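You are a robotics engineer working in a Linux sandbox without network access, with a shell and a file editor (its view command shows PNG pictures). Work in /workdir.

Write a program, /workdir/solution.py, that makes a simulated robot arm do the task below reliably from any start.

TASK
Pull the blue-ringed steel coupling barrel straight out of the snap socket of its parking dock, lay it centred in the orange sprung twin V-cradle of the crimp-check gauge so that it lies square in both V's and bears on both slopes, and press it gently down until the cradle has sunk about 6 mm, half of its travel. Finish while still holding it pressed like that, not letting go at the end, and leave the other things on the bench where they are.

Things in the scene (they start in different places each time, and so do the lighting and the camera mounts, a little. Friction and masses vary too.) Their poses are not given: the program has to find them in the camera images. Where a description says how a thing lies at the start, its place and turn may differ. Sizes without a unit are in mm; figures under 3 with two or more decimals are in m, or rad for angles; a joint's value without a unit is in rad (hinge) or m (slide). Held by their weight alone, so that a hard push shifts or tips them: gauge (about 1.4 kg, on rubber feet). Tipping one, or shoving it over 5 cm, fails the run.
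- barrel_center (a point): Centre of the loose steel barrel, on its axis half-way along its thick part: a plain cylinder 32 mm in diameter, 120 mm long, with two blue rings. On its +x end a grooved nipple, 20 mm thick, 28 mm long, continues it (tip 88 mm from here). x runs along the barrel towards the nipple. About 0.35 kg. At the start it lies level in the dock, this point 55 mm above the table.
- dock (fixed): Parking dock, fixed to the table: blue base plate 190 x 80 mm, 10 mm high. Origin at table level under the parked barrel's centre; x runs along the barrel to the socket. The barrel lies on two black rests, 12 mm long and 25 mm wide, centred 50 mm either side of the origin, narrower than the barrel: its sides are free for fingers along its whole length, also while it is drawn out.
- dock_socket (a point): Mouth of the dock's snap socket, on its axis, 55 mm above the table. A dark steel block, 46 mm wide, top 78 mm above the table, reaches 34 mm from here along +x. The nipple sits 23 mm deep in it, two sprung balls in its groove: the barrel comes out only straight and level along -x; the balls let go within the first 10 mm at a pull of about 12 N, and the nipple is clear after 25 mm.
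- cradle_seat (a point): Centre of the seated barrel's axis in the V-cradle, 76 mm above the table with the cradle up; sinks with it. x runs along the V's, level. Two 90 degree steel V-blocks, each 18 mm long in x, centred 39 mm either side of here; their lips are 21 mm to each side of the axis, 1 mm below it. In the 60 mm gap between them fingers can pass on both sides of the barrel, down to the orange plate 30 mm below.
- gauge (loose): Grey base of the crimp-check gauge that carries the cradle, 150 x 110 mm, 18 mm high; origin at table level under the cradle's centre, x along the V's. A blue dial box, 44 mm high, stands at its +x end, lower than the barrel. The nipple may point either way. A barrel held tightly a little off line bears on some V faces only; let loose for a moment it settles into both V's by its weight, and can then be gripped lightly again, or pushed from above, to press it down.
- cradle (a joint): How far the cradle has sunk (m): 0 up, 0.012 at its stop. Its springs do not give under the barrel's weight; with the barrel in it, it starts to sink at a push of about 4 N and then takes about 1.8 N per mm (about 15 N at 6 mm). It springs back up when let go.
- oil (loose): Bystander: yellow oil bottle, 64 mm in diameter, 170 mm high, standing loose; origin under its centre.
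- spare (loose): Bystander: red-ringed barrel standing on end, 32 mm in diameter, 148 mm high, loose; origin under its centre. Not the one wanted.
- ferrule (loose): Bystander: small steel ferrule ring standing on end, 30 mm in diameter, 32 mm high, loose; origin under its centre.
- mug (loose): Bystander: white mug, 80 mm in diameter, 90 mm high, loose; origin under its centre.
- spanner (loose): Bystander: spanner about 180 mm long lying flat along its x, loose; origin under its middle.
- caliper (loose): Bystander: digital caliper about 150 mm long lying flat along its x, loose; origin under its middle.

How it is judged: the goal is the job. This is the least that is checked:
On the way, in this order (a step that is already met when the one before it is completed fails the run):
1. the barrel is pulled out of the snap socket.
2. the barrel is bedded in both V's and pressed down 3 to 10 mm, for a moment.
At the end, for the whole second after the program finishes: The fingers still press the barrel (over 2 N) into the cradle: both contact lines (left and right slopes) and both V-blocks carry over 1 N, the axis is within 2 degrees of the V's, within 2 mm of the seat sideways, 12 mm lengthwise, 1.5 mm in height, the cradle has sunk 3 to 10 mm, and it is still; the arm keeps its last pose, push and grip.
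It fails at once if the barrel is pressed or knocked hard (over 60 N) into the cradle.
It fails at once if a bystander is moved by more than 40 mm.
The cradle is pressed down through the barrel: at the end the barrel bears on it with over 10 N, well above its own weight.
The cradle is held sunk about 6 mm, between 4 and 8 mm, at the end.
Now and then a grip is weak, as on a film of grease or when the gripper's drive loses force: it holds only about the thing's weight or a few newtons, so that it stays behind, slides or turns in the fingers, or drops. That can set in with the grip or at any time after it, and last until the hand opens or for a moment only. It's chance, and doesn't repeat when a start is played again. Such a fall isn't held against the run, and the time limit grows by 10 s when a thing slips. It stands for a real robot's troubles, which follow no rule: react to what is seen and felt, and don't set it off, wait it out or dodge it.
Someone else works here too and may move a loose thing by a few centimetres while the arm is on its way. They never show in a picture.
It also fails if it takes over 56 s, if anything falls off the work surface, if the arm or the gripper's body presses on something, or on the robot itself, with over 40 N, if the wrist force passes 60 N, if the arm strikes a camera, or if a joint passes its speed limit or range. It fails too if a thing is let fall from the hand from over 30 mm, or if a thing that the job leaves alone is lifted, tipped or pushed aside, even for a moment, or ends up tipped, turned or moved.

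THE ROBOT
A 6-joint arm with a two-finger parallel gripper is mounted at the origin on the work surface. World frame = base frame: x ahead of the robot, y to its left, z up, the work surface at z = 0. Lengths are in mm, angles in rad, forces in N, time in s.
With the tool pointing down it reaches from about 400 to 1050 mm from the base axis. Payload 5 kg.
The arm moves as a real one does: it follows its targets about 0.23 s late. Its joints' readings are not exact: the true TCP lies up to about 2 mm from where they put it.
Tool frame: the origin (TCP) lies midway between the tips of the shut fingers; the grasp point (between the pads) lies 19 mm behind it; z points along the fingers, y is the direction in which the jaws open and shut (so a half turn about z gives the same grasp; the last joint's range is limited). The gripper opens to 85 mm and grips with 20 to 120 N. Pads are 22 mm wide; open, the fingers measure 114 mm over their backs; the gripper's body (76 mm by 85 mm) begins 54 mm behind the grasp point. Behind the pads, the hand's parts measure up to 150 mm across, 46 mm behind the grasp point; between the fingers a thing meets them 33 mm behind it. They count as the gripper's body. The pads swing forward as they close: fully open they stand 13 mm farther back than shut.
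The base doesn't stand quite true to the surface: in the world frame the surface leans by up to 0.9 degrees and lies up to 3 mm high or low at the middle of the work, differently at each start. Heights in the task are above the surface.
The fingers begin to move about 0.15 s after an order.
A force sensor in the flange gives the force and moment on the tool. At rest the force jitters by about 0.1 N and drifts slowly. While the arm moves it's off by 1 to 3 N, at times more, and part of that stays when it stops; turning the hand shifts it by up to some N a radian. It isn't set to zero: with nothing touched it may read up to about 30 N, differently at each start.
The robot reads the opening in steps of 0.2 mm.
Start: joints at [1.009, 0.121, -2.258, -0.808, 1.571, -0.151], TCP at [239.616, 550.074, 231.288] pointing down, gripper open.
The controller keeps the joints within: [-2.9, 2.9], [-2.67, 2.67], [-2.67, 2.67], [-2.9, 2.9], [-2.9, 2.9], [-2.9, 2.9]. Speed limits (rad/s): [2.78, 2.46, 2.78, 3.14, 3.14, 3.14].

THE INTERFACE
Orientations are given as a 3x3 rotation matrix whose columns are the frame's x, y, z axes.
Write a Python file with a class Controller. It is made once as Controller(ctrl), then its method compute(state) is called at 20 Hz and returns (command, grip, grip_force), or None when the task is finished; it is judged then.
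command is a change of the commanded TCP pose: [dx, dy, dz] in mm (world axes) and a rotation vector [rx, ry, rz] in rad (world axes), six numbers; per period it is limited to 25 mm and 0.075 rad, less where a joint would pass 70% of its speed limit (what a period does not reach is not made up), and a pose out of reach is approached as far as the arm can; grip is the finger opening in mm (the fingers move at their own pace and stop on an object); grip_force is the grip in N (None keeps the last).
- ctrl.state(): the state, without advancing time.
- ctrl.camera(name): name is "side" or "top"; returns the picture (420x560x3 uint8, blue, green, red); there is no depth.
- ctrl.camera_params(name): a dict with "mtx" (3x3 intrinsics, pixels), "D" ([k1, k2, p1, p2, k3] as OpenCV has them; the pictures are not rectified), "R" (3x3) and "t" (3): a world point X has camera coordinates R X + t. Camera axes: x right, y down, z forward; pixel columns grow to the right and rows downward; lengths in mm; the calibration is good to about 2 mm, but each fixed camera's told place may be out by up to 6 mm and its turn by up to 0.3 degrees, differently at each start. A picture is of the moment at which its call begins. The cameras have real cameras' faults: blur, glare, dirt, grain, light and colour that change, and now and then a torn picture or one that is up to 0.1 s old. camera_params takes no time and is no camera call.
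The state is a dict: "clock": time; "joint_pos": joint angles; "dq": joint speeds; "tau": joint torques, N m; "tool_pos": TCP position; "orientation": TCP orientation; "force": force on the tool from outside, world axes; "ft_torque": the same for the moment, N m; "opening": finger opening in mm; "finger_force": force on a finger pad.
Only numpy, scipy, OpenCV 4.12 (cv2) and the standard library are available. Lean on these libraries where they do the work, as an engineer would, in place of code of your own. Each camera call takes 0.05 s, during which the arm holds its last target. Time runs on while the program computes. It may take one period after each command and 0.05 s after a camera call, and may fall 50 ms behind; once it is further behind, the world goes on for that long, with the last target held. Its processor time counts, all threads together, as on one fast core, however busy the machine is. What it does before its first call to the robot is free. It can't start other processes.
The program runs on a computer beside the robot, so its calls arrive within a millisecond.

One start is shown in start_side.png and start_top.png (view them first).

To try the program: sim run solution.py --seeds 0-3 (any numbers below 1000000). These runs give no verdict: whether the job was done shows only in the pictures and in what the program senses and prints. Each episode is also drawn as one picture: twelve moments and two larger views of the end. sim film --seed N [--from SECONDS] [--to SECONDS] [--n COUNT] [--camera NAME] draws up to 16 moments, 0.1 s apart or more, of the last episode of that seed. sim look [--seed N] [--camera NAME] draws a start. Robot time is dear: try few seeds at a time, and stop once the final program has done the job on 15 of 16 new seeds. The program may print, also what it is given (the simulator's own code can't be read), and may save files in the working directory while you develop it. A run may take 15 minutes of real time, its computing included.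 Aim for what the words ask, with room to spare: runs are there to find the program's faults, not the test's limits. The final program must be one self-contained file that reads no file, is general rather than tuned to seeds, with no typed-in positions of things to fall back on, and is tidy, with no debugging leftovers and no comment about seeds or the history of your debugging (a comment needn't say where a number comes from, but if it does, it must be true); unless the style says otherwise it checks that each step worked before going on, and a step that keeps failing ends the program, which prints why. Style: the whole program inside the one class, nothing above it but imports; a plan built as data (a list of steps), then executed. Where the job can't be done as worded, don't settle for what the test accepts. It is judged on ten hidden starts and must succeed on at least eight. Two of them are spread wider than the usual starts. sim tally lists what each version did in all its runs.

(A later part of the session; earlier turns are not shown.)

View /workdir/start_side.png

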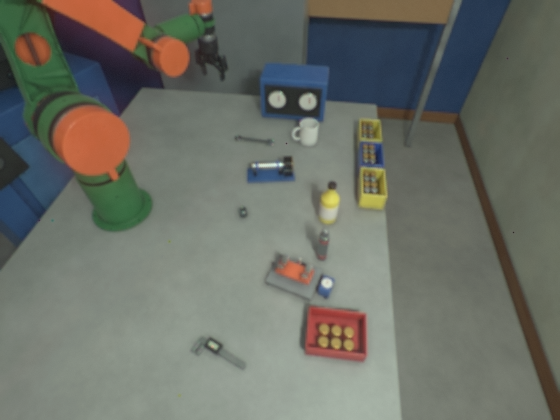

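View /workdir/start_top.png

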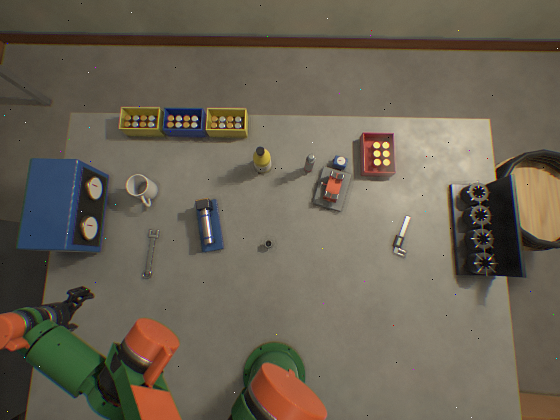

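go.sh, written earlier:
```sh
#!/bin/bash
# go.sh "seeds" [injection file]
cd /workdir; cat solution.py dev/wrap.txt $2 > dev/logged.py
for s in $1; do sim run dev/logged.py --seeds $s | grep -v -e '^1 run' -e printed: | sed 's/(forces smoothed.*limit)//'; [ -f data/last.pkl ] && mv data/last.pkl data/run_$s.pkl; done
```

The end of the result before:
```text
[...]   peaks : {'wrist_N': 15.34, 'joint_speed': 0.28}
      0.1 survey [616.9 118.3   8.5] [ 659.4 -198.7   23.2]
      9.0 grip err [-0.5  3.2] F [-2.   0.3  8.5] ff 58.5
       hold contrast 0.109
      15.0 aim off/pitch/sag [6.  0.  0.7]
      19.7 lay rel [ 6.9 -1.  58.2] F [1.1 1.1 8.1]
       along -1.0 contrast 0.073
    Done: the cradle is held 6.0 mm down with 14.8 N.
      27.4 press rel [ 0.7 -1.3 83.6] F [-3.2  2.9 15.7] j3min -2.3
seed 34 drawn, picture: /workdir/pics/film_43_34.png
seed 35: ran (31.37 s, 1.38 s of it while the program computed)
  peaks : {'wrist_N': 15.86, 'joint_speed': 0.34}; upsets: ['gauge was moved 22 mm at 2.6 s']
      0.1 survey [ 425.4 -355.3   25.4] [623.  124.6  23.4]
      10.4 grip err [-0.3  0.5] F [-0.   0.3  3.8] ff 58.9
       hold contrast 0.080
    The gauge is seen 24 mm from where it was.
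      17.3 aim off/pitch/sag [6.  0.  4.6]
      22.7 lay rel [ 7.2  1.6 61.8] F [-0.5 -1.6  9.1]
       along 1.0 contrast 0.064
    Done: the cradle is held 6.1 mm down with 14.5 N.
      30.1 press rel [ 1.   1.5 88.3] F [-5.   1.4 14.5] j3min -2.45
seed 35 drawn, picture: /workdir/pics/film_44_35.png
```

```bash
cd /workdir/dev; cat > show.py <<'E'
from replay import *
np.set_printoptions(precision=2,suppress=True)
T=[]
for s in sys.argv[1:]:
  for c,p,v in views(s):
    r=c._search(c.gauge_shape,v,45); 
    if c.gauge is not None: r[3]=c._hand_yaw(r,near=0)
    q,m=c._fit(c.gauge_shape,r,[v]); print(s,p['tag'],p['n'],r[[0,1,3]],q[[0,1,3]],np.array(m))
    if p['tag']=='survey':
        r2=c._search(c.dock_shape,v,10); print('     dock',r2,c._fit(c.dock_shape,r2,[v]))
    g=q if c.gauge is None else c.gauge
    u=proj(v,g[:3]+[20,0,50]).astype(int); im=cv2.resize(cv2.getRectSubPix(np.clip(v['image'],0,255).astype(np.uint8),(80,80),(u[0]+.5,u[1]+.5)),None,fx=5,fy=5,interpolation=2)
    for f in c.gauge_shape:
        if f[0] in('orange','blue','grey') and f[2][2]>0: cv2.polylines(im,[((proj(v,f[1]@c._axes(q[3]).T+q[:3])-u+39.5)*5).astype(np.int32)],True,(0,255,0))
    cv2.putText(im,s+p['tag'],(5,25),0,.7,(0,0,255),2); T.append(im)
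T=T[:20];T+=[T[0]*0]*(-len(T)%5)
cv2.imwrite('show.png',np.vstack([np.hstack(T[i:i+5]) for i in range(0,len(T),5)]))
E
python3 show.py 33 32
```

View /workdir/dev/show.png

```text
33 survey top [478. 322.   0.] [477.1  323.37   0.03] [0.92]
     dock [ 566.   -170.      0.      6.11    0.  ] (array([ 566.37, -168.12,    0.  ,    6.04,    0.  ]), (0.9726879596710205,))
33 survey side [478.   314.     5.93] [477.71 315.3    6.27] [0.86]
     dock [ 566.   -174.      0.      6.11    0.  ] (array([ 565.25, -171.69,    0.  ,    6.02,    0.  ]), (0.9372046589851379,))
33 aim side [498.   322.    -0.35] [502.8  320.59  -0.33] [0.7]
33 lay side [494. 318.   0.] [497.71 316.06  -0.05] [0.73]
33 settle side [506.   310.    -0.35] [501.47 309.    -0.26] [0.46]
33 glance side [502.   306.    -0.17] [502.8  303.09  -0.19] [0.39]
33 find_gauge top [498.   306.     0.17] [499.19 301.86   0.24] [0.55]
33 find_gauge side [510.   306.    -0.35] [500.89 302.46  -0.2 ] [0.43]
33 find_barrel top [498.   306.     0.17] [499.11 301.92   0.24] [0.56]
33 find_barrel side [510.   306.    -0.35] [501.7  305.71  -0.2 ] [0.47]
33 find_barrel top [498.   306.     0.17] [499.19 301.91   0.24] [0.56]
33 aim side [498.   318.    -0.35] [500.78 317.34  -0.3 ] [0.67]
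33 lay side [502.   318.    -0.17] [500.29 310.55  -0.06] [0.65]
33 find_gauge top [494. 326.   0.] [495.86 324.56   0.03] [0.92]
33 find_gauge side [498.   318.    -0.35] [497.08 319.98  -0.01] [0.86]
32 survey top [614.   126.     0.17] [610.88 125.24   0.17] [0.92]
     dock [634.   -70.     0.     6.11   0.  ] (array([630.6, -69.9,   0. ,   6.1,   0. ]), (0.9477027654647827,))
32 survey side [610. 114.   0.] [612.85 120.35   0.16] [0.9]
     dock [642.   -82.     0.     2.97   0.  ] (array([657.2 , -88.37,   0.  ,   2.9 ,   0.  ]), (0.517235279083252,))
32 aim side [610. 110.   0.] [611.27 115.56   0.16] [0.87]
32 lay side [574.   598.    -0.17] [561.43 629.81  -0.12] [0.09]
32 settle side [610. 106.   0.] [612.36 113.64   0.16] [0.85]
```

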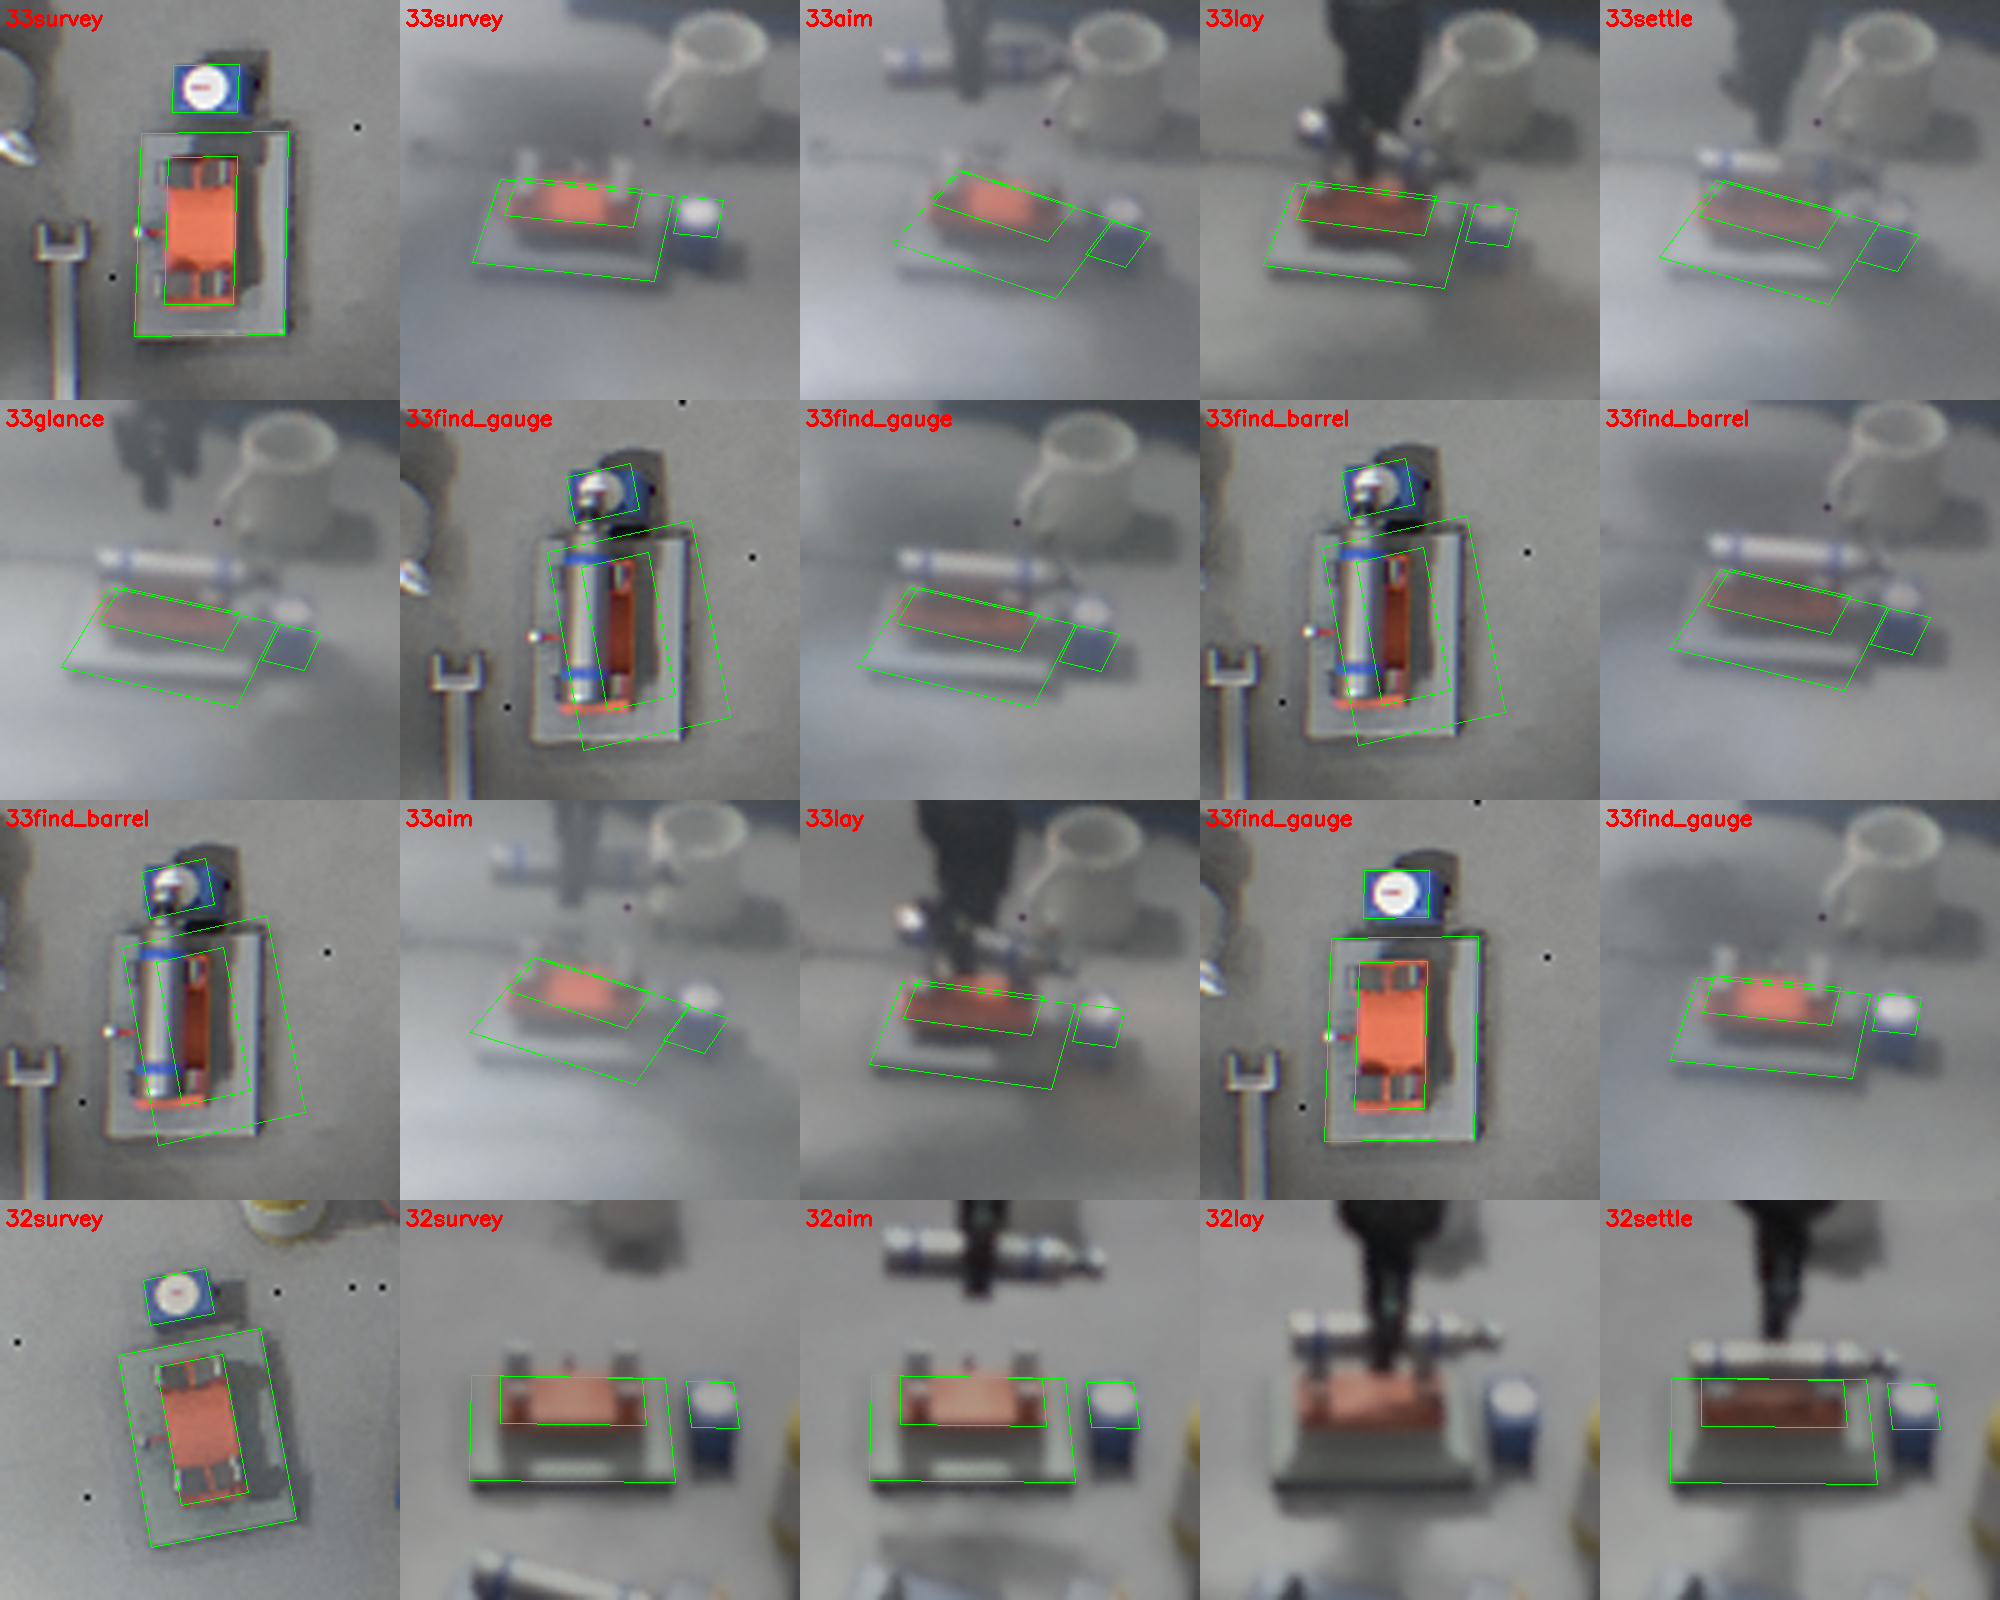

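```bash
cd /workdir/dev; python3 - <<'E'
from ed import *
fn('_aim','''
    def _aim(self):
        """See whether the barrel has slid or turned in the fingers, and whether the gauge has been moved."""
        yield
        view = self._look("side")
        self._check_hold(view)
        before, match_before = self.gauge_from_side
        pose, (match,) = self._fit(self.gauge_shape, before, [view])
        if match > 0.75 * match_before and self._agree(pose, before, 4, 0.05):
            return
        rough = np.r_[self._search(self.gauge_shape, view, 45, near=before)[:3], before[3:]]
        pose, (match,) = self._fit(self.gauge_shape, rough, [view])
        # The side view is trusted with a plain shift only: it is poor at telling turns.
        if match > max(0.88 * match_before, self.GOOD_MATCH) and self._agree(pose, before, 80, 0.05):
            self.gauge[:3] += (pose - before)[:3]
            self.gauge_from_side = pose, match
            print(f"The gauge is seen {np.linalg.norm((pose - before)[:2]):.0f} mm from where it was.")
        elif not self.gauge_rechecked:
            raise self.Failed("the gauge cannot be made out from the side", "place again")
''')
rep('def _search(self, shape, view, height):','def _search(self, shape, view, height, near=None):')
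rep('''        yaws = np.arange(36) * np.pi / 18
''','''        yaws = np.arange(36) * np.pi / 18 if near is None else [near[3]]
''')
rep('''        turn, row, column = np''','''        if near is not None:
            scores *= cv2.circle(np.zeros_like(power), self._cell(near), int(100 / self.CELL), 1, -1)
        turn, row, column = np'''.replace('scores *= ','scores = scores * '))
rep('rough = np.r_[self._search(self.gauge_shape, view, 45, near=before)[:3], before[3:]]','rough = self._search(self.gauge_shape, view, 45, near=before)')
rep('''        column, row = (dock[:2] - np.array(self.AREA)[:, 0]) / self.CELL
        return cv2.circle(blue, (int(column), int(row)),''','''        return cv2.circle(blue, self._cell(dock),''')
rep('''    def _draw(''','''    def _cell(self, pose):
        return tuple(int((value - low) / self.CELL) for value, (low, _) in zip(pose, self.AREA))

    def _draw(''')
rep('''                return results[-1]
''','''                return results[-1]
            if np.max(match) > self.SURE_MATCH:
                break
''')
rep('''    GOOD_RINGS''','''    SURE_MATCH = 0.88                   # and that leaves no doubt
    GOOD_RINGS''')
fn('_stand_back','''
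    def _stand_back(self):
        """Clear both cameras' view of the whole bench."""
        yield from self._travel(self.home, np.arctan2(self.home[1], self.home[0]) / 2, 0.0)

    def _step_aside(self):
        """Clear both cameras' view of the gauge, with the barrel in hand."""
        bearing = min(np.arctan2(self.gauge[1], self.gauge[0]) + 0.75, np.arctan2(self.home[1], self.home[0]))
        aside = self._axes(bearing) @ (np.hypot(*self.home[:2]), 0, self.TRAVEL_HEIGHT)
        yield from self._travel(aside, self._yaw(), self._carrying_tilt())
''')
rep('"place again": [self._stand_back,','"place again": [self._step_aside,')
fn('_find_gauge','''
    def _find_gauge(self):
        """Locate the gauge again; unless the barrel is in hand, it may lie in the cradle or partly hide it."""
        views = [self._look(name) for name in self.cameras]
        poses, match = self._locate(self.gauge_shape, 45, views)
        if not self.holding and max(match) < self.SURE_MATCH:
            poses, match = max((poses, match), self._locate(self.loaded_gauge_shape, 45, views), key=lambda r: sum(r[1]))
        if max(match) > (self.GOOD_MATCH if self.holding else 0.75):
            self.gauge, self.gauge_from_side = poses[0], (poses[1], match[1])
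        elif self.holding:
            raise self.Failed("the gauge cannot be seen", "place again")
        self.gauge_rechecked = self.holding
        yield
''')
rep('''        self.gauge_shape = self._gauge_shape()
''','''        self.gauge_shape = self._gauge_shape()
        self.loaded_gauge_shape = self.gauge_shape + self._barrel_shape(self.SEAT_HEIGHT, nipple_ends=(-1, 1))
''')
save()
open('inj_g.txt','w').write('''
    def _check_hold(s, v):
        super()._check_hold(v)
        if not s.mem: s.mem['x'] = 1; s.hold_offset -= 13
''')
E
cat > t2.py <<'E'
from replay import *
import time
np.set_printoptions(precision=2,suppress=True)
for s in sys.argv[1:]:
  first=True
  for c,p,v in views(s):
    if p['tag']=='aim' and first:
        first=False; b,mb=c.gauge_from_side; q0,m0=c._fit(c.gauge_shape,b,[v]); q,m=c._fit(c.gauge_shape,c._search(c.gauge_shape,v,45,near=b),[v]); print(s,'stay',(q0-b)[[0,1,3]],round(m0[0]/mb,2),'search',(q-b)[[0,1,3]],round(m[0]/mb,2))
    if p['tag']=='find_gauge' and p['n']=='side' and s=='33':
        for sh in(c.gauge_shape,c.loaded_gauge_shape): t=time.time(); print('    ',c._locate(sh,45,[top,v]),round(time.time()-t,1))
    top=v
E
OMP_NUM_THREADS=1 python3 t2.py 1 2 3 4 5 8 9 10 11 13 20 21 22 23 24 25 30 31 32 33 34 35; cd ..; dev/go.sh 33; dev/go.sh 36 dev/inj_g.txt
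```

```text
1 stay [ 0.62 -1.21 -0.01] 0.99 search [ 0.79 -1.58 -0.01] 0.98
2 stay [16.69 -8.9  -0.  ] 1.01 search [16.56 -9.05  0.  ] 1.0
3 stay [-12.78  19.53   0.  ] 0.98 search [-12.84  19.77   0.  ] 0.98
4 stay [0.62 0.11 0.  ] 1.0 search [ 0.38 -0.04  0.01] 1.0
5 stay [ 1.12 -4.04 -0.04] 0.91 search [  2.58 -14.33  -0.09] 0.65
8 stay [ 8.85 10.3   0.02] 0.97 search [ 8.92 12.1   0.01] 0.97
9 stay [-18.23 -12.44   0.  ] 0.97 search [-18.19 -12.75   0.  ] 0.96
10 stay [ 0.32 -0.85  0.01] 0.98 search [ 0.44 -1.15  0.01] 0.98
11 stay [0.17 0.18 0.01] 1.03 search [ 0.08 -0.16  0.01] 1.02
13 stay [-17.23 -27.69  -0.01] 1.0 search [-17.42 -28.63  -0.01] 0.98
20 stay [-18.87  10.54   0.05] 0.96 search [-21.06  14.22   0.02] 0.99
21 stay [-0.22  0.26 -0.01] 0.99 search [-0.29  0.52 -0.01] 0.99
22 stay [-0.18 -0.59 -0.  ] 0.99 search [-0.19 -0.93  0.  ] 0.99
23 stay [-1.13 13.59 -0.09] 0.56 search [21.39 16.78  0.  ] 0.94
24 stay [-27.44 -16.38   0.07] 0.92 search [-31.04 -15.76   0.01] 0.97
25 stay [ 0.19 -0.09  0.  ] 0.99 search [ 0.45 -1.1   0.01] 0.99
30 stay [0.01 0.   0.  ] 1.0 search [ 0.13 -0.59  0.  ] 1.0
31 stay [-0.7  14.92  0.03] 1.09 search [-0.68 15.95  0.03] 1.1
32 stay [-0.2  -0.12 -0.  ] 0.97 search [ 0.24 -0.91 -0.  ] 0.96
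33 stay [22.8   0.79 -0.14] 0.9 search [21.53  1.32 -0.06] 0.95
     ([array([497.12, 304.02,   0.  ,   0.14,   0.  ]), array([497.12, 304.02,   0.  ,   0.14,   0.  ])], array([0.  , 0.66])) 2.1
     ((array([496.71, 324.97,   0.  ,   0.03,   0.  ]), array([498.52, 332.43,   0.  ,  -0.05,   0.  ])), array([0.72, 0.75])) 0.5
     ((array([495.85, 324.53,   0.  ,   0.03,   0.  ]), array([496.99, 320.39,   0.  ,   0.  ,   0.  ])), array([0.92, 0.87])) 0.4
     ((array([495.28, 325.68,   0.  ,   0.03,   0.  ]), array([497.07, 322.78,   0.  ,  -0.01,   0.  ])), array([0.62, 0.82])) 0.6
34 stay [0.03 0.11 0.  ] 1.0 search [0.05 0.02 0.  ] 1.0
35 stay [  3.56 -22.9   -0.01] 0.96 search [  3.77 -23.93  -0.01] 0.95
seed 33: ran (35.58 s, 1.43 s of it while the program computed)
  peaks : {'wrist_N': 15.94, 'joint_speed': 0.31}; upsets: ['gauge was moved 18 mm at 14.9 s']
      0.1 survey [ 566.3 -169.3  345.9] [477.1 322.2   1.9]
      9.6 grip err [0.4 1.6] F [ 0.8 -3.4  0.5] ff 60.1
       hold contrast 0.026
    16.2 s, step 'aim': the gauge cannot be made out from the side; next: place again.
       hold contrast 0.023
      22.6 aim off/pitch/sag [6. 0. 0.]
      27.3 lay rel [ 6.9 -0.3 56.8] F [-1.4 -0.2  8.7]
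       along 3.0 contrast 0.046
    Done: the cradle is held 6.1 mm down with 14.8 N.
      34.3 press rel [ 0.6  0.1 85.8] F [-4.3 -1.7 15.2] j3min -2.4
seed 33 drawn, picture: /workdir/pics/film_45_33.png
seed 36: ran (45.95 s, 0.9 s of it while the program computed)
  peaks : {'wrist_N': 15.21, 'joint_speed': 0.42}
      0.1 survey [501.1 116.2 354.5] [ 506.5 -184.1   21.6]
      9.2 grip err [0.1 1. ] F [-0.8  3.3  4.3] ff 58.6
      15.1 aim off/pitch/sag [-7.  0.  0.]
      19.4 lay rel [-6.5 -0.3 58.9] F [-0.5 -0.3  9.4]
       along -14.0 contrast 0.099
    21.4 s, step 'settle': the barrel lies 14 mm off centre; next: regrip.
       along -14.0 contrast 0.103
    28.3 s, step 'grip': the grip reached only 26 N; next: close again.
      31.0 grip err [0.1 1. ] F [ 0.4 -1.7 -1.6] ff 59.7
      33.6 aim off/pitch/sag [0. 0. 0.]
      38.0 lay rel [ 0.7 -0.5 57.7] F [-0.9  2.8  9.1]
       along 1.0 contrast 0.100
    Done: the cradle is held 6.0 mm down with 15.0 N.
      44.6 press rel [ 0.6 -0.5 89.7] F [-3.5  1.6 15.1] j3min -2.59
seed 36 drawn, picture: /workdir/pics/film_46_36.png
```

```bash
cd /workdir/dev; python3 - <<'E'
from ed import *
fn('_gauge_has_moved','''
    def _gauge_shift(self, view):
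        """Roughly how far along and across the gauge has moved, with the barrel in the way; None if unclear."""
        before, match_before = self.gauge_from_side
        pose, (match,) = self._fit(self.gauge_shape, before, [view], free=(0, 1))
        if match_before < self.GOOD_MATCH or match < 0.6 * match_before:
            return None
        return np.abs(self._axes(before[3]).T @ (pose - before)[:3])[:2]
''')
rep('''        if self._gauge_has_moved(self._look("side")):
            raise self.Failed("the gauge is no longer under the barrel", "place again")''','''        shift = self._gauge_shift(self._look("side"))
        moved = shift is not None and any(shift > (7, 17))
        doubtful = shift is None or shift[1] > 11
        if moved or (doubtful and not self.gauge_rechecked):
            raise self.Failed("the gauge is not seen under the barrel", "place again")''')
rep('''        if self._gauge_has_moved(view):
            raise self.Failed("the gauge has moved from under the barrel", "search")''','''        shift = self._gauge_shift(view)
        if shift is not None and shift[0] > 8:
            raise self.Failed("the gauge has moved along the barrel", "search")''')
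rep('if max(match) > (self.GOOD_MATCH if self.holding else 0.75):','if min(match) > self.GOOD_MATCH or max(match) > (self.GOOD_MATCH if self.holding else 0.8):')
rep('offset is None or docked and offset < -22: ','offset is None or (docked and offset < -22):')
save()
E
cd ..; sed -n 1,480p solution.py; awk 'length>120{print FILENAME": "FNR" "length}' solution.py; wc -l solution.py
```

```text
from collections import Counter
from itertools import product

import cv2
import numpy as np
from scipy.ndimage import map_coordinates
from scipy.spatial.transform import Rotation


class Controller:
    """Pulls the barrel out of its dock, beds it in the gauge's V-cradle and holds it pressed 6 mm down.

    Things are located by fitting rendered models to the pictures; touch gives the last millimetres.
    Each step of the plan is a generator that yields once per control period. Units: mm, rad, N, s.
    """

    PERIOD = 0.05
    TRIES = 5                   # failures of one step that end the program

    RADIUS = 16.0               # of the barrel
    RING = 40.0                 # barrel centre to each blue ring
    BALANCE = 6.0               # barrel centre to its centre of mass, towards the nipple
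    DOCK_HEIGHT = 55.0          # of the parked barrel's axis
    SEAT_HEIGHT = 76.0          # of the seated barrel's axis
    SINK = 6.0                  # how far the cradle is to be pressed
    PRELOAD = 4.0               # push at which the cradle starts to sink
    SPRING = 1.8                # further push per mm

    GRIP_DEPTH = 18.0           # fingertips below the axis of the held barrel
    DRAW = 31.0                 # length of the pull, with room to spare for the nipple
    GAP_PLAY = 12.0             # how far off the middle the fingers may go between the V-blocks
    LIGHT, FIRM = 20.0, 60.0    # grip forces
    TRAVEL_HEIGHT = 195.0       # TCP height that clears the tallest bystander
    HOVER_HEIGHT = 155.0        # TCP height at which the held barrel does not hide the gauge
    NEAREST = 485.0             # distance from the base axis at which the upright hand keeps the elbow off its limit
    WRIST = 250.0               # TCP to the wrist, roughly
    MAX_TILT = 0.45             # of the hand about its jaw axis
    UP = np.array([0.0, 0.0, 1.0])

    AREA = ((260, 900), (-600, 600))    # x and y range that is searched
    CELL = 4.0                          # grid size of the search
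    SUBPIXELS = 4                       # oversampling of the rendered models
    BLUR = {"top": 0.6, "side": 1.6}    # of each camera, pixels
    GOOD_MATCH = 0.6                    # colour correlation that counts as seeing the dock or the gauge
    SURE_MATCH = 0.88                   # and that leaves no doubt
    GOOD_RINGS = 0.012                  # ring contrast that counts as seeing the barrel where it is expected
    GOOD_FIND = 0.1                     # the same over both views, for a barrel that could be anywhere
    # Boxes round the hand: half sizes in tool x and y, and their extent behind the TCP.
    HAND = ((16, 44, 0, 40), (21, 68, 40, 90), (40, 45, 72, 260))
    # BGR to one brightness and two colour channels; brightness counts less because of shadows.
    OPPONENT = np.float32([[0.13, 0.14, 0.13], [0.7, 0, -0.7], [-0.4, 0.8, -0.4]])

    class Failed(Exception):
        """A step did not work. Arguments: the reason, and the name of the plan to go on with."""

    def __init__(self, ctrl):
        cv2.setNumThreads(1)
        self.barrel_shape = self._barrel_shape(0.0, nipple_ends=(-1, 1))      # a loose barrel may lie either way
        self.dock_shape = self._dock_shape(self._barrel_shape(self.DOCK_HEIGHT, nipple_ends=(1,)))
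        self.empty_dock_shape = self._dock_shape([])
        self.gauge_shape = self._gauge_shape()
        self.loaded_gauge_shape = self.gauge_shape + self._barrel_shape(self.SEAT_HEIGHT, nipple_ends=(-1, 1))

        fetch = [self._reach, self._grip, self._pull, self._lift]
        place = [self._carry, self._aim, self._lay, self._settle, self._press]
        self.plans = {
            "start": [self._survey] + fetch + place,
            "close again": [self._let_go] + fetch[1:] + place,
            "regrip": [self._let_go, self._glance] + fetch + place,
            "search": [self._let_go, self._stand_back, self._find_gauge, self._find_barrel] + fetch + place,
            "place again": [self._step_aside, self._find_gauge] + place,
            "press again": [self._press],
        }

        self.ctrl = ctrl
        self.cameras = {name: dict(ctrl.camera_params(name), blur=blur) for name, blur in self.BLUR.items()}
        self.state = ctrl.state()
        self.home = np.array(self.state["tool_pos"], float)

        # What the robot is told.
        self.position = self.home.copy()
        self.orientation = np.array(self.state["orientation"], float)
        self.sent = self.position.copy(), self.orientation
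        self.opening = 85.0
        self.grip_force = self.LIGHT

        # What is known of the scene.
        self.dock = self.gauge = self.barrel = None     # poses
        self.gauge_from_side = None                     # the gauge's pose and match in the side view alone
        self.blue_clutter = None                        # search cells where blue does not mean the barrel
        self.gauge_rechecked = False                    # both cameras have seen it again with the barrel in hand
        self.lies_in = "dock"                           # "dock", "cradle" or "open": where the barrel is taken from
        self.latched = True                             # the socket's balls are in the groove
        self.holding = False
        self.hold_offset = self.BALANCE                 # barrel centre to the fingers, along the hand's x
        self.hold_tilt = 0.0                            # tilt of the hand at which the held barrel is level
        self.hold_sag = 0.0                             # how far it has slid towards the fingertips
        self.above_barrel = None                        # TCP position from which the press starts
        self.force_zero = np.array(self.state["force"], float)
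        self.runner = self._run()

    def compute(self, state):
        self.state = state
        try:
            next(self.runner)
        except StopIteration:
            return None
        position, orientation = self.sent
        self.sent = self.position.copy(), self.orientation
        turn = Rotation.from_matrix(self.orientation @ orientation.T).as_rotvec()
        return np.r_[self.position - position, turn], self.opening, self.grip_force

    def _run(self):
        """Execute the plan; a step that fails names the plan that replaces what is left of it."""
        steps, failures = list(self.plans["start"]), Counter()
        while steps:
            step = steps.pop(0)
            name = step.__name__.strip("_")
            try:
                for _ in step():
                    yield
                    if self.holding and self.state["opening"] < 1.6 * self.RADIUS:
                        raise self.Failed("the barrel has slipped out of the fingers", "search")
            except self.Failed as failure:
                reason, remedy = failure.args
                failures[name] += 1
                if failures[name] >= self.TRIES:
                    print(f"Giving up: step '{name}' failed {self.TRIES} times, last because {reason}.")
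                    return
                print(f"{self.state['clock']:.1f} s, step '{name}': {reason}; next: {remedy}.")
                steps = list(self.plans[remedy])

    # ------------------------------------------------------------------ steps

    def _survey(self):
        """Find the dock and the gauge, and shift the two cameras so that they agree on them."""
        yield
        views = [self._look(name) for name in self.cameras]
        docks, dock_match = self._locate(self.dock_shape, 10, views)
        gauges, gauge_match = self._locate(self.gauge_shape, 45, views)
        if min(max(dock_match), max(gauge_match)) < self.GOOD_MATCH:
            raise self.Failed("the dock or the gauge cannot be seen", "start")
        gap = (docks[1] - docks[0] + gauges[1] - gauges[0]) / 2 * (1, 1, 0, 0, 0)
        shift = gap * (0.5, 0.25, 0, 0, 0)      # the slanting side view is the less sure one in y
        self._shift_camera("top", shift[:3])
        self._shift_camera("side", (shift - gap)[:3])
        self.dock, self.gauge = docks[0] + shift, gauges[0] + shift
        self.gauge_from_side = gauges[1] + shift - gap, gauge_match[1]
        self.barrel = self._moved(self.dock, 0, self.DOCK_HEIGHT)
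        self.blue_clutter = self._blue_away_from(views[0], docks[0])

    def _reach(self):
        """Lower the open fingers on both sides of the barrel, at its centre of mass if its direction is known."""
        yaw = self._hand_yaw(self.barrel)
        sense = np.cos(yaw - self.barrel[3])
        along, draw = (self.BALANCE, self.DRAW) if self.lies_in == "dock" else (0, 0)
        if self.lies_in == "open":
            along = min(range(-36, 37, 4), key=lambda x: 4 * max(self._floors(self._moved(self.barrel, x))) + abs(x))
        grasp = self._moved(self.barrel, along)
        if self.lies_in == "open" and max(self._floors(grasp)) > grasp[2] + 5:
            raise self.Failed("there is no room for the fingers beside the barrel", "search")
        tilt = max(self._lean(self._moved(grasp, -draw), yaw), self._lean(self.gauge, self._hand_yaw(self.gauge)), key=abs)
        self.hold_offset, self.hold_tilt = sense * along, tilt - sense * self.barrel[4]
        self.opening = {"dock": 64.0, "cradle": 46.0, "open": 54.0}[self.lies_in]
        yield from self._travel(grasp[:3] + 28 * self.UP, yaw, tilt)
        yield from self._tare()
        goal = grasp[:3] + self.GRIP_DEPTH * self.orientation[:, 2]
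        if self.lies_in == "open":
            yield from self._straddle(grasp, goal)
        else:
            yield from self._move(goal, speed=60, limit=10)
        yield from self._wait(0.4)

    def _grip(self):
        """Close until one finger touches, centre the hand on the barrel, then grip it firmly."""
        yield from self._tare()
        start = self.position.copy()
        while abs(self._force()[1]) < 2 and self.opening > self.RADIUS:
            self.opening -= 1.2
            yield
            if self.state["opening"] < 2 * self.RADIUS + 0.5:
                break
        offset = np.sign(self._force()[1]) * max(self.state["opening"] / 2 - self.RADIUS + 0.4, 0)
        yield from self._move(self.position + offset * self._level_axes()[:, 1])
        yield from self._wait(0.1)
        self.opening = 0.0
        for period in range(18):
            self.grip_force = self.LIGHT if period < 5 else self.FIRM
            self._comply((0, 0.006, 0.004))
            yield
        if abs(self.state["opening"] - 2 * self.RADIUS) > 4:
            raise self.Failed(f"the fingers closed to {self.state['opening']:.0f} mm, not on the barrel", "search")
        if self.latched:        # the latched barrel cannot give way, so the centring measures the cameras' error
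            error = (self.position - start) * (1, 1, 0)
            for name in self.cameras:
                self._shift_camera(name, error)
            for pose in (self.dock, self.barrel, self.gauge, self.gauge_from_side[0]):
                pose[:3] += error
        if self._grip_is_weak():
            raise self.Failed(f"the grip reached only {self.state['finger_force']:.0f} N", "close again")
        self.holding = True

    def _pull(self):
        """Draw the barrel along the dock's axis until the balls have let go and the nipple is clear."""
        if self.lies_in != "dock":
            return
        out = -self._axes(self.dock[3])[:, 0]
        parked = self.position - out * (out @ (self.barrel - self.dock)[:3])
        peak = slipped = 0.0
        while (self.position - parked) @ out < self.DRAW + slipped:
            self.position += out * self.PERIOD * (12 if self.latched else 25)
            self._comply((0, 0.006, 0.004))
            yield
            drawn = (self.state["tool_pos"] - parked) @ out
            pull = (self.force_zero - self.state["force"]) @ out
            if self.latched and pull > peak:
                peak, slipped = pull, max(drawn - 4, 0)
            elif peak > 8 and pull < 0.6 * peak:
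                self.latched = False
            if pull > 35:
                self.position = parked + drawn * out
                raise self.Failed("the barrel jams in the socket", "regrip")
            if self.latched and drawn > 14:
                raise self.Failed("the fingers slid along the barrel without a snap", "regrip")
            if self._grip_is_weak():
                raise self.Failed("the grip has lost its force", "regrip")
        yield from self._wait(0.2)

    def _lift(self):
        """Raise the barrel, slowly at first in case it is still caught."""
        start = self.position.copy()
        while self.state["tool_pos"][2] < start[2] + 5 and self.position[2] < start[2] + 15:
            self.position[2] += 12 * self.PERIOD
            yield
            if self._force()[2] < -10 or self._grip_is_weak():
                self.position = start
                yield from self._wait(0.5)
                raise self.Failed("the barrel is caught or only weakly held", "regrip")

    def _carry(self):
        """Bring the barrel over the gauge, broadside to the side camera."""
        sight = self.gauge[:3] - self._eye(self.cameras["side"])
        yaw = self._hand_yaw(np.r_[self.gauge[:3], np.arctan2(-sight[0], sight[1])])
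        yield from self._travel(self.gauge[:3] + self.HOVER_HEIGHT * self.UP, yaw, self._carrying_tilt())

    def _aim(self):
        """See whether the barrel has slid or turned in the fingers, and whether the gauge has been moved."""
        yield
        view = self._look("side")
        self._check_hold(view)
        before, match_before = self.gauge_from_side
        pose, (match,) = self._fit(self.gauge_shape, before, [view])
        if match > 0.75 * match_before and self._agree(pose, before, 4, 0.05):
            return
        rough = self._search(self.gauge_shape, view, 45, near=before)
        pose, (match,) = self._fit(self.gauge_shape, rough, [view])
        # The side view is trusted with a plain shift only: it is poor at telling turns.
        if match > max(0.88 * match_before, self.GOOD_MATCH) and self._agree(pose, before, 80, 0.05):
            self.gauge[:3] += (pose - before)[:3]
            self.gauge_from_side = pose, match
            print(f"The gauge is seen {np.linalg.norm((pose - before)[:2]):.0f} mm from where it was.")
        elif not self.gauge_rechecked:
            raise self.Failed("the gauge cannot be made out from the side", "place again")

    def _lay(self):
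        """Lower the barrel and follow the slope it meets down to the bottom of the V's."""
        yaw, tilt = self._hand_yaw(self.gauge, near=self._yaw()), self._carrying_tilt()
        offset = np.clip(self.hold_offset, -self.GAP_PLAY, self.GAP_PLAY)
        seated = (self.gauge[:3] + self._axes(yaw) @ (offset, 0, self.SEAT_HEIGHT)
                  - self.GRIP_DEPTH * self._axes(yaw, tilt)[:, 2])
        droop = self.hold_sag + 50 * abs(np.sin(self.hold_tilt - tilt))
        yield from self._move(seated + (25 + droop) * self.UP, yaw, tilt, speed=100)
        yield from self._wait(0.25)
        shift = self._gauge_shift(self._look("side"))
        moved = shift is not None and any(shift > (7, 17))
        doubtful = shift is None or shift[1] > 11
        if moved or (doubtful and not self.gauge_rechecked):
            raise self.Failed("the gauge is not seen under the barrel", "place again")
        yield from self._tare()
        if not (yield from self._feel_down(seated[2] - 13, speed=13)):
            raise self.Failed("the barrel met no cradle", "place again")
        self.position[2] = self.state["tool_pos"][2] - 2
        downhill = steady = 0
        for _ in self._wait(5):
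            yield
            _, sideways, carried = self._force()
            on_slope = abs(sideways) > max(0.25 * carried, 2) and sideways * downhill >= 0
            steady = steady + 1 if carried > 5 and not on_slope else 0
            if steady == 3 or carried > 30 or self.position[2] < seated[2] - 17:
                break
            if on_slope:
                downhill = np.sign(sideways)
                self.position += 3.5 * self.PERIOD * downhill * self._level_axes()[:, 1]
            if carried < 7:
                self.position[2] -= 5 * self.PERIOD
        rest = self.state["tool_pos"] - seated
        if steady < 3 or rest[2] > 16 + droop:
            raise self.Failed("the barrel did not come to rest in the V's", "place again")
        self.lies_in = "cradle"
        across = self._level_axes()[:, 1]
        self.barrel = np.r_[self.gauge[:3] + across * (across @ rest) + self.SEAT_HEIGHT * self.UP, self.gauge[3:]]
        self.above_barrel = self.barrel[:3] + (self.RADIUS + 13 + np.clip(rest[2], -2, 4)) * self.UP

    def _settle(self):
        """Let the barrel settle into both V's, shut the fingers above it, and see that it lies centred."""
        yield from self._let_go()
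        yield from self._move(np.r_[self.position[:2], self.above_barrel[2] + 2], speed=90)
        self.opening = 0.0
        tilt = self._lean(self.gauge, self._yaw())
        self.above_barrel -= 10 * np.sign(tilt) * self._level_axes()[:, 0]      # tilted fingers press with an edge
        yield from self._move(self.above_barrel, self._yaw(), tilt)
        yield from self._wait(0.3)
        view = self._look("side")
        shift = self._gauge_shift(view)
        if shift is not None and shift[0] > 8:
            raise self.Failed("the gauge has moved along the barrel", "search")
        offset = self._offset_along(view, self._seat_from_side())
        if offset is not None and abs(offset) > 6:
            raise self.Failed(f"the barrel lies {abs(offset):.0f} mm off centre", "regrip")

    def _press(self):
        """Push on top of the barrel until the cradle has sunk, and check the depth against the spring's force."""
        yield from self._tare()
        trace = []
        while self._force()[2] < self.PRELOAD + 3:
            if self.position[2] < self.SEAT_HEIGHT + self.RADIUS - 17:
                raise self.Failed("there is no barrel under the fingers", "search")
            trace.append((self.state["tool_pos"][2], self._force()[2]))
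            self.position[2] -= 8 * self.PERIOD
            yield
        heights, pushes = np.array(trace).T
        drift = np.median(pushes)
        top = heights[pushes < drift + self.PRELOAD / 2][-1] - 0.3      # contact begins between two samples
        while (to_go := self.state["tool_pos"][2] - top + self.SINK) > 0.15:
            self._comply((0, 0.005, 0))
            self.position[2] -= np.clip(1.2 * to_go, 1, 4) * self.PERIOD
            yield
            if self._force()[2] > 30 or self.position[2] < top - 2.5 * self.SINK:
                self.position[2] = top
                raise self.Failed("the cradle does not give", "search")
        yield from self._wait(0.4)
        push = (yield from self._mean_force(0.4))[2] - self.force_zero[2] - drift
        depth = top - self.state["tool_pos"][2]
        if abs(top - self.SEAT_HEIGHT - self.RADIUS) > 13:
            raise self.Failed("the barrel does not lie at the height of the seat", "search")
        if abs(depth - self.SINK) > 1 or abs(push - self.PRELOAD - self.SPRING * depth) > 4.5:
            yield from self._move(self.above_barrel, speed=20)
            yield from self._wait(0.4)
            raise self.Failed(f"the push is {push:.1f} N at a depth of {depth:.1f} mm", "press again")
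        print(f"Done: the cradle is held {depth:.1f} mm down with {push:.1f} N.")

    def _let_go(self):
        """Open the fingers; the barrel is supported, or already gone, whenever this is called."""
        self.holding = False
        self.opening, self.grip_force = max(44.0, self.state["opening"] + 4), self.LIGHT
        yield from self._wait(0.45)

    def _glance(self):
        """Raise the hand and see from the side how far along the dock or the cradle the barrel lies."""
        if self.lies_in == "open":
            raise self.Failed("the barrel may have rolled", "search")
        yield from self._move(np.r_[self.position[:2], self.HOVER_HEIGHT], speed=150)
        yield from self._wait(0.3)
        docked = self.lies_in == "dock"
        if docked:
            self.barrel = self._moved(self.dock, 0, self.DOCK_HEIGHT)
        offset = self._offset_along(self._look("side"), self.barrel if docked else self._seat_from_side())
        if offset is None or (docked and offset < -22):      # clear of the socket it is free to roll
            raise self.Failed("the barrel may have rolled", "search")
        self.barrel = self._moved(self.barrel, offset)
        self.latched = docked and offset > -4

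    def _stand_back(self):
        """Clear both cameras' view of the whole bench."""
        yield from self._travel(self.home, np.arctan2(self.home[1], self.home[0]) / 2, 0.0)

    def _step_aside(self):
        """Clear both cameras' view of the gauge, with the barrel in hand."""
        bearing = min(np.arctan2(self.gauge[1], self.gauge[0]) + 0.75, np.arctan2(self.home[1], self.home[0]))
        aside = self._axes(bearing) @ (np.hypot(*self.home[:2]), 0, self.TRAVEL_HEIGHT)
        yield from self._travel(aside, self._yaw(), self._carrying_tilt())

    def _find_gauge(self):
        """Locate the gauge again; unless the barrel is in hand, it may lie in the cradle or partly hide it."""
        views = [self._look(name) for name in self.cameras]
        poses, match = self._locate(self.gauge_shape, 45, views)
        if not self.holding and max(match) < self.SURE_MATCH:
            poses, match = max((poses, match), self._locate(self.loaded_gauge_shape, 45, views), key=lambda r: sum(r[1]))
        if min(match) > self.GOOD_MATCH or max(match) > (self.GOOD_MATCH if self.holding else 0.8):
            self.gauge, self.gauge_from_side = poses[0], (poses[1], match[1])
        elif self.holding:
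            raise self.Failed("the gauge cannot be seen", "place again")
        self.gauge_rechecked = self.holding
        yield

    def _find_barrel(self):
        """Look for the two blue rings anywhere on the bench, and work out what the barrel rests on."""
        top, side = views = [self._look(name) for name in self.cameras]
        score, pose = max((self._triangulate(rough, top, side) for rough in self._ring_pairs(top)), key=lambda c: c[0])
        if score < self.GOOD_FIND:
            raise self.Failed("the barrel cannot be seen", "search")
        self.lies_in, self.latched = "open", False
        for name, fixture, height in (("dock", self.dock, self.DOCK_HEIGHT), ("cradle", self.gauge, self.SEAT_HEIGHT)):
            centre = self._along_ray(top, pose[:3], height)
            along, across, _ = self._axes(fixture[3]).T @ (centre - fixture[:3])
            if abs(along) < 50 and abs(across) < 11 and abs(np.sin(pose[3] - fixture[3])) < 0.2:
                self.lies_in, self.latched = name, name == "dock" and along > -4
                self.barrel = np.r_[centre, fixture[3:]]
        if self.lies_in == "open":
            on_bench = np.r_[self._along_ray(top, pose[:3], self.RADIUS), pose[3], 0]
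            if self._height_under(on_bench, 75, -2, 2) > 0:
                fitted, _ = self._fit(self.barrel_shape, pose, views, free=range(5))
            else:
                pose = on_bench
                fitted, _ = self._fit(self.barrel_shape, pose, [top])
            self.barrel = fitted if self._agree(fitted, pose, 9, 0.2) else pose
            self.barrel[2] = max(self.barrel[2], self.RADIUS)
            yield
            then, now = (self._fit(self.barrel_shape, self.barrel, [view])[0] for view in (top, self._look("top")))
            if not self._agree(then, now, 2.5, 0.1):
                raise self.Failed("the barrel is still rolling", "search")

    # ------------------------------------------------------------------ motion and touch

    def _wait(self, seconds):
        for _ in range(round(seconds / self.PERIOD)):
            yield

    def _mean_force(self, seconds):
        readings = []
        for _ in self._wait(seconds):
            yield
            readings.append(self.state["force"])
        return np.mean(readings, 0)

    def _tare(self):
        self.force_zero = yield from self._mean_force(0.2)

    def _yaw(self):
        return np.arctan2(self.orientation[1, 0], self.orientation[0, 0])

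    def _level_axes(self):
        """Along the held barrel, across it, and up."""
        return self._axes(self._yaw())

    def _force(self):
        return self._level_axes().T @ (self.state["force"] - self.force_zero)

    def _comply(self, gains):
        """Give way to the force felt, by so many mm per N along each level axis."""
        self.position += self._level_axes() @ np.clip(np.multiply(gains, self._force()), -0.25, 0.25)

    @staticmethod
    def _hand_yaw(pose, near=None):
        """Of the two ways to line the hand up with a pose, the one nearer a yaw (by default the wrist's middle)."""
        near = np.arctan2(pose[1], pose[0]) if near is None else near
        return near + (pose[3] - near + np.pi / 2) % np.pi - np.pi / 2

    def _lean(self, pose, yaw):
        """The least tilt of the hand that keeps the wrist far enough from the base at a pose."""
        tilts = np.array(sorted(np.arange(-18, 19) / 18 * self.MAX_TILT, key=abs))
        wrists = pose[:2] + self.WRIST * np.outer(np.sin(tilts), (np.cos(yaw), np.sin(yaw)))
        return tilts[np.minimum(np.linalg.norm(wrists, axis=1), self.NEAREST).argmax()]

    def _carrying_tilt(self):
        return np.clip(self.hold_tilt, -self.MAX_TILT, self.MAX_TILT)

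    def _grip_is_weak(self):
        return self.state["finger_force"] < 0.8 * self.grip_force

    def _move(self, goal, yaw=None, tilt=0.0, speed=200.0, limit=np.inf):
        """Move smoothly on an arc about the base, turning the hand if a yaw is given; back off at a force limit."""
        start, end = (np.array([np.hypot(x, y), np.arctan2(y, x), z]) for x, y, z in (self.position, goal))
        first = self.orientation
        last = first if yaw is None else self._axes(yaw, tilt) @ np.diag([1, -1, -1])
        turn = Rotation.from_matrix(last @ first.T).as_rotvec()
        length = np.linalg.norm((end - start) * (1, max(start[0], end[0]), 1))
        periods = int(max(length / speed, np.linalg.norm(turn) / 1.1) / self.PERIOD) + 1
        pace = np.convolve(np.ones(periods), np.hanning(10)[1:-1])
        for share in np.cumsum(pace) / pace.sum():
solution.py: 162 123
solution.py: 388 121
solution.py: 686 123
868 solution.py
```

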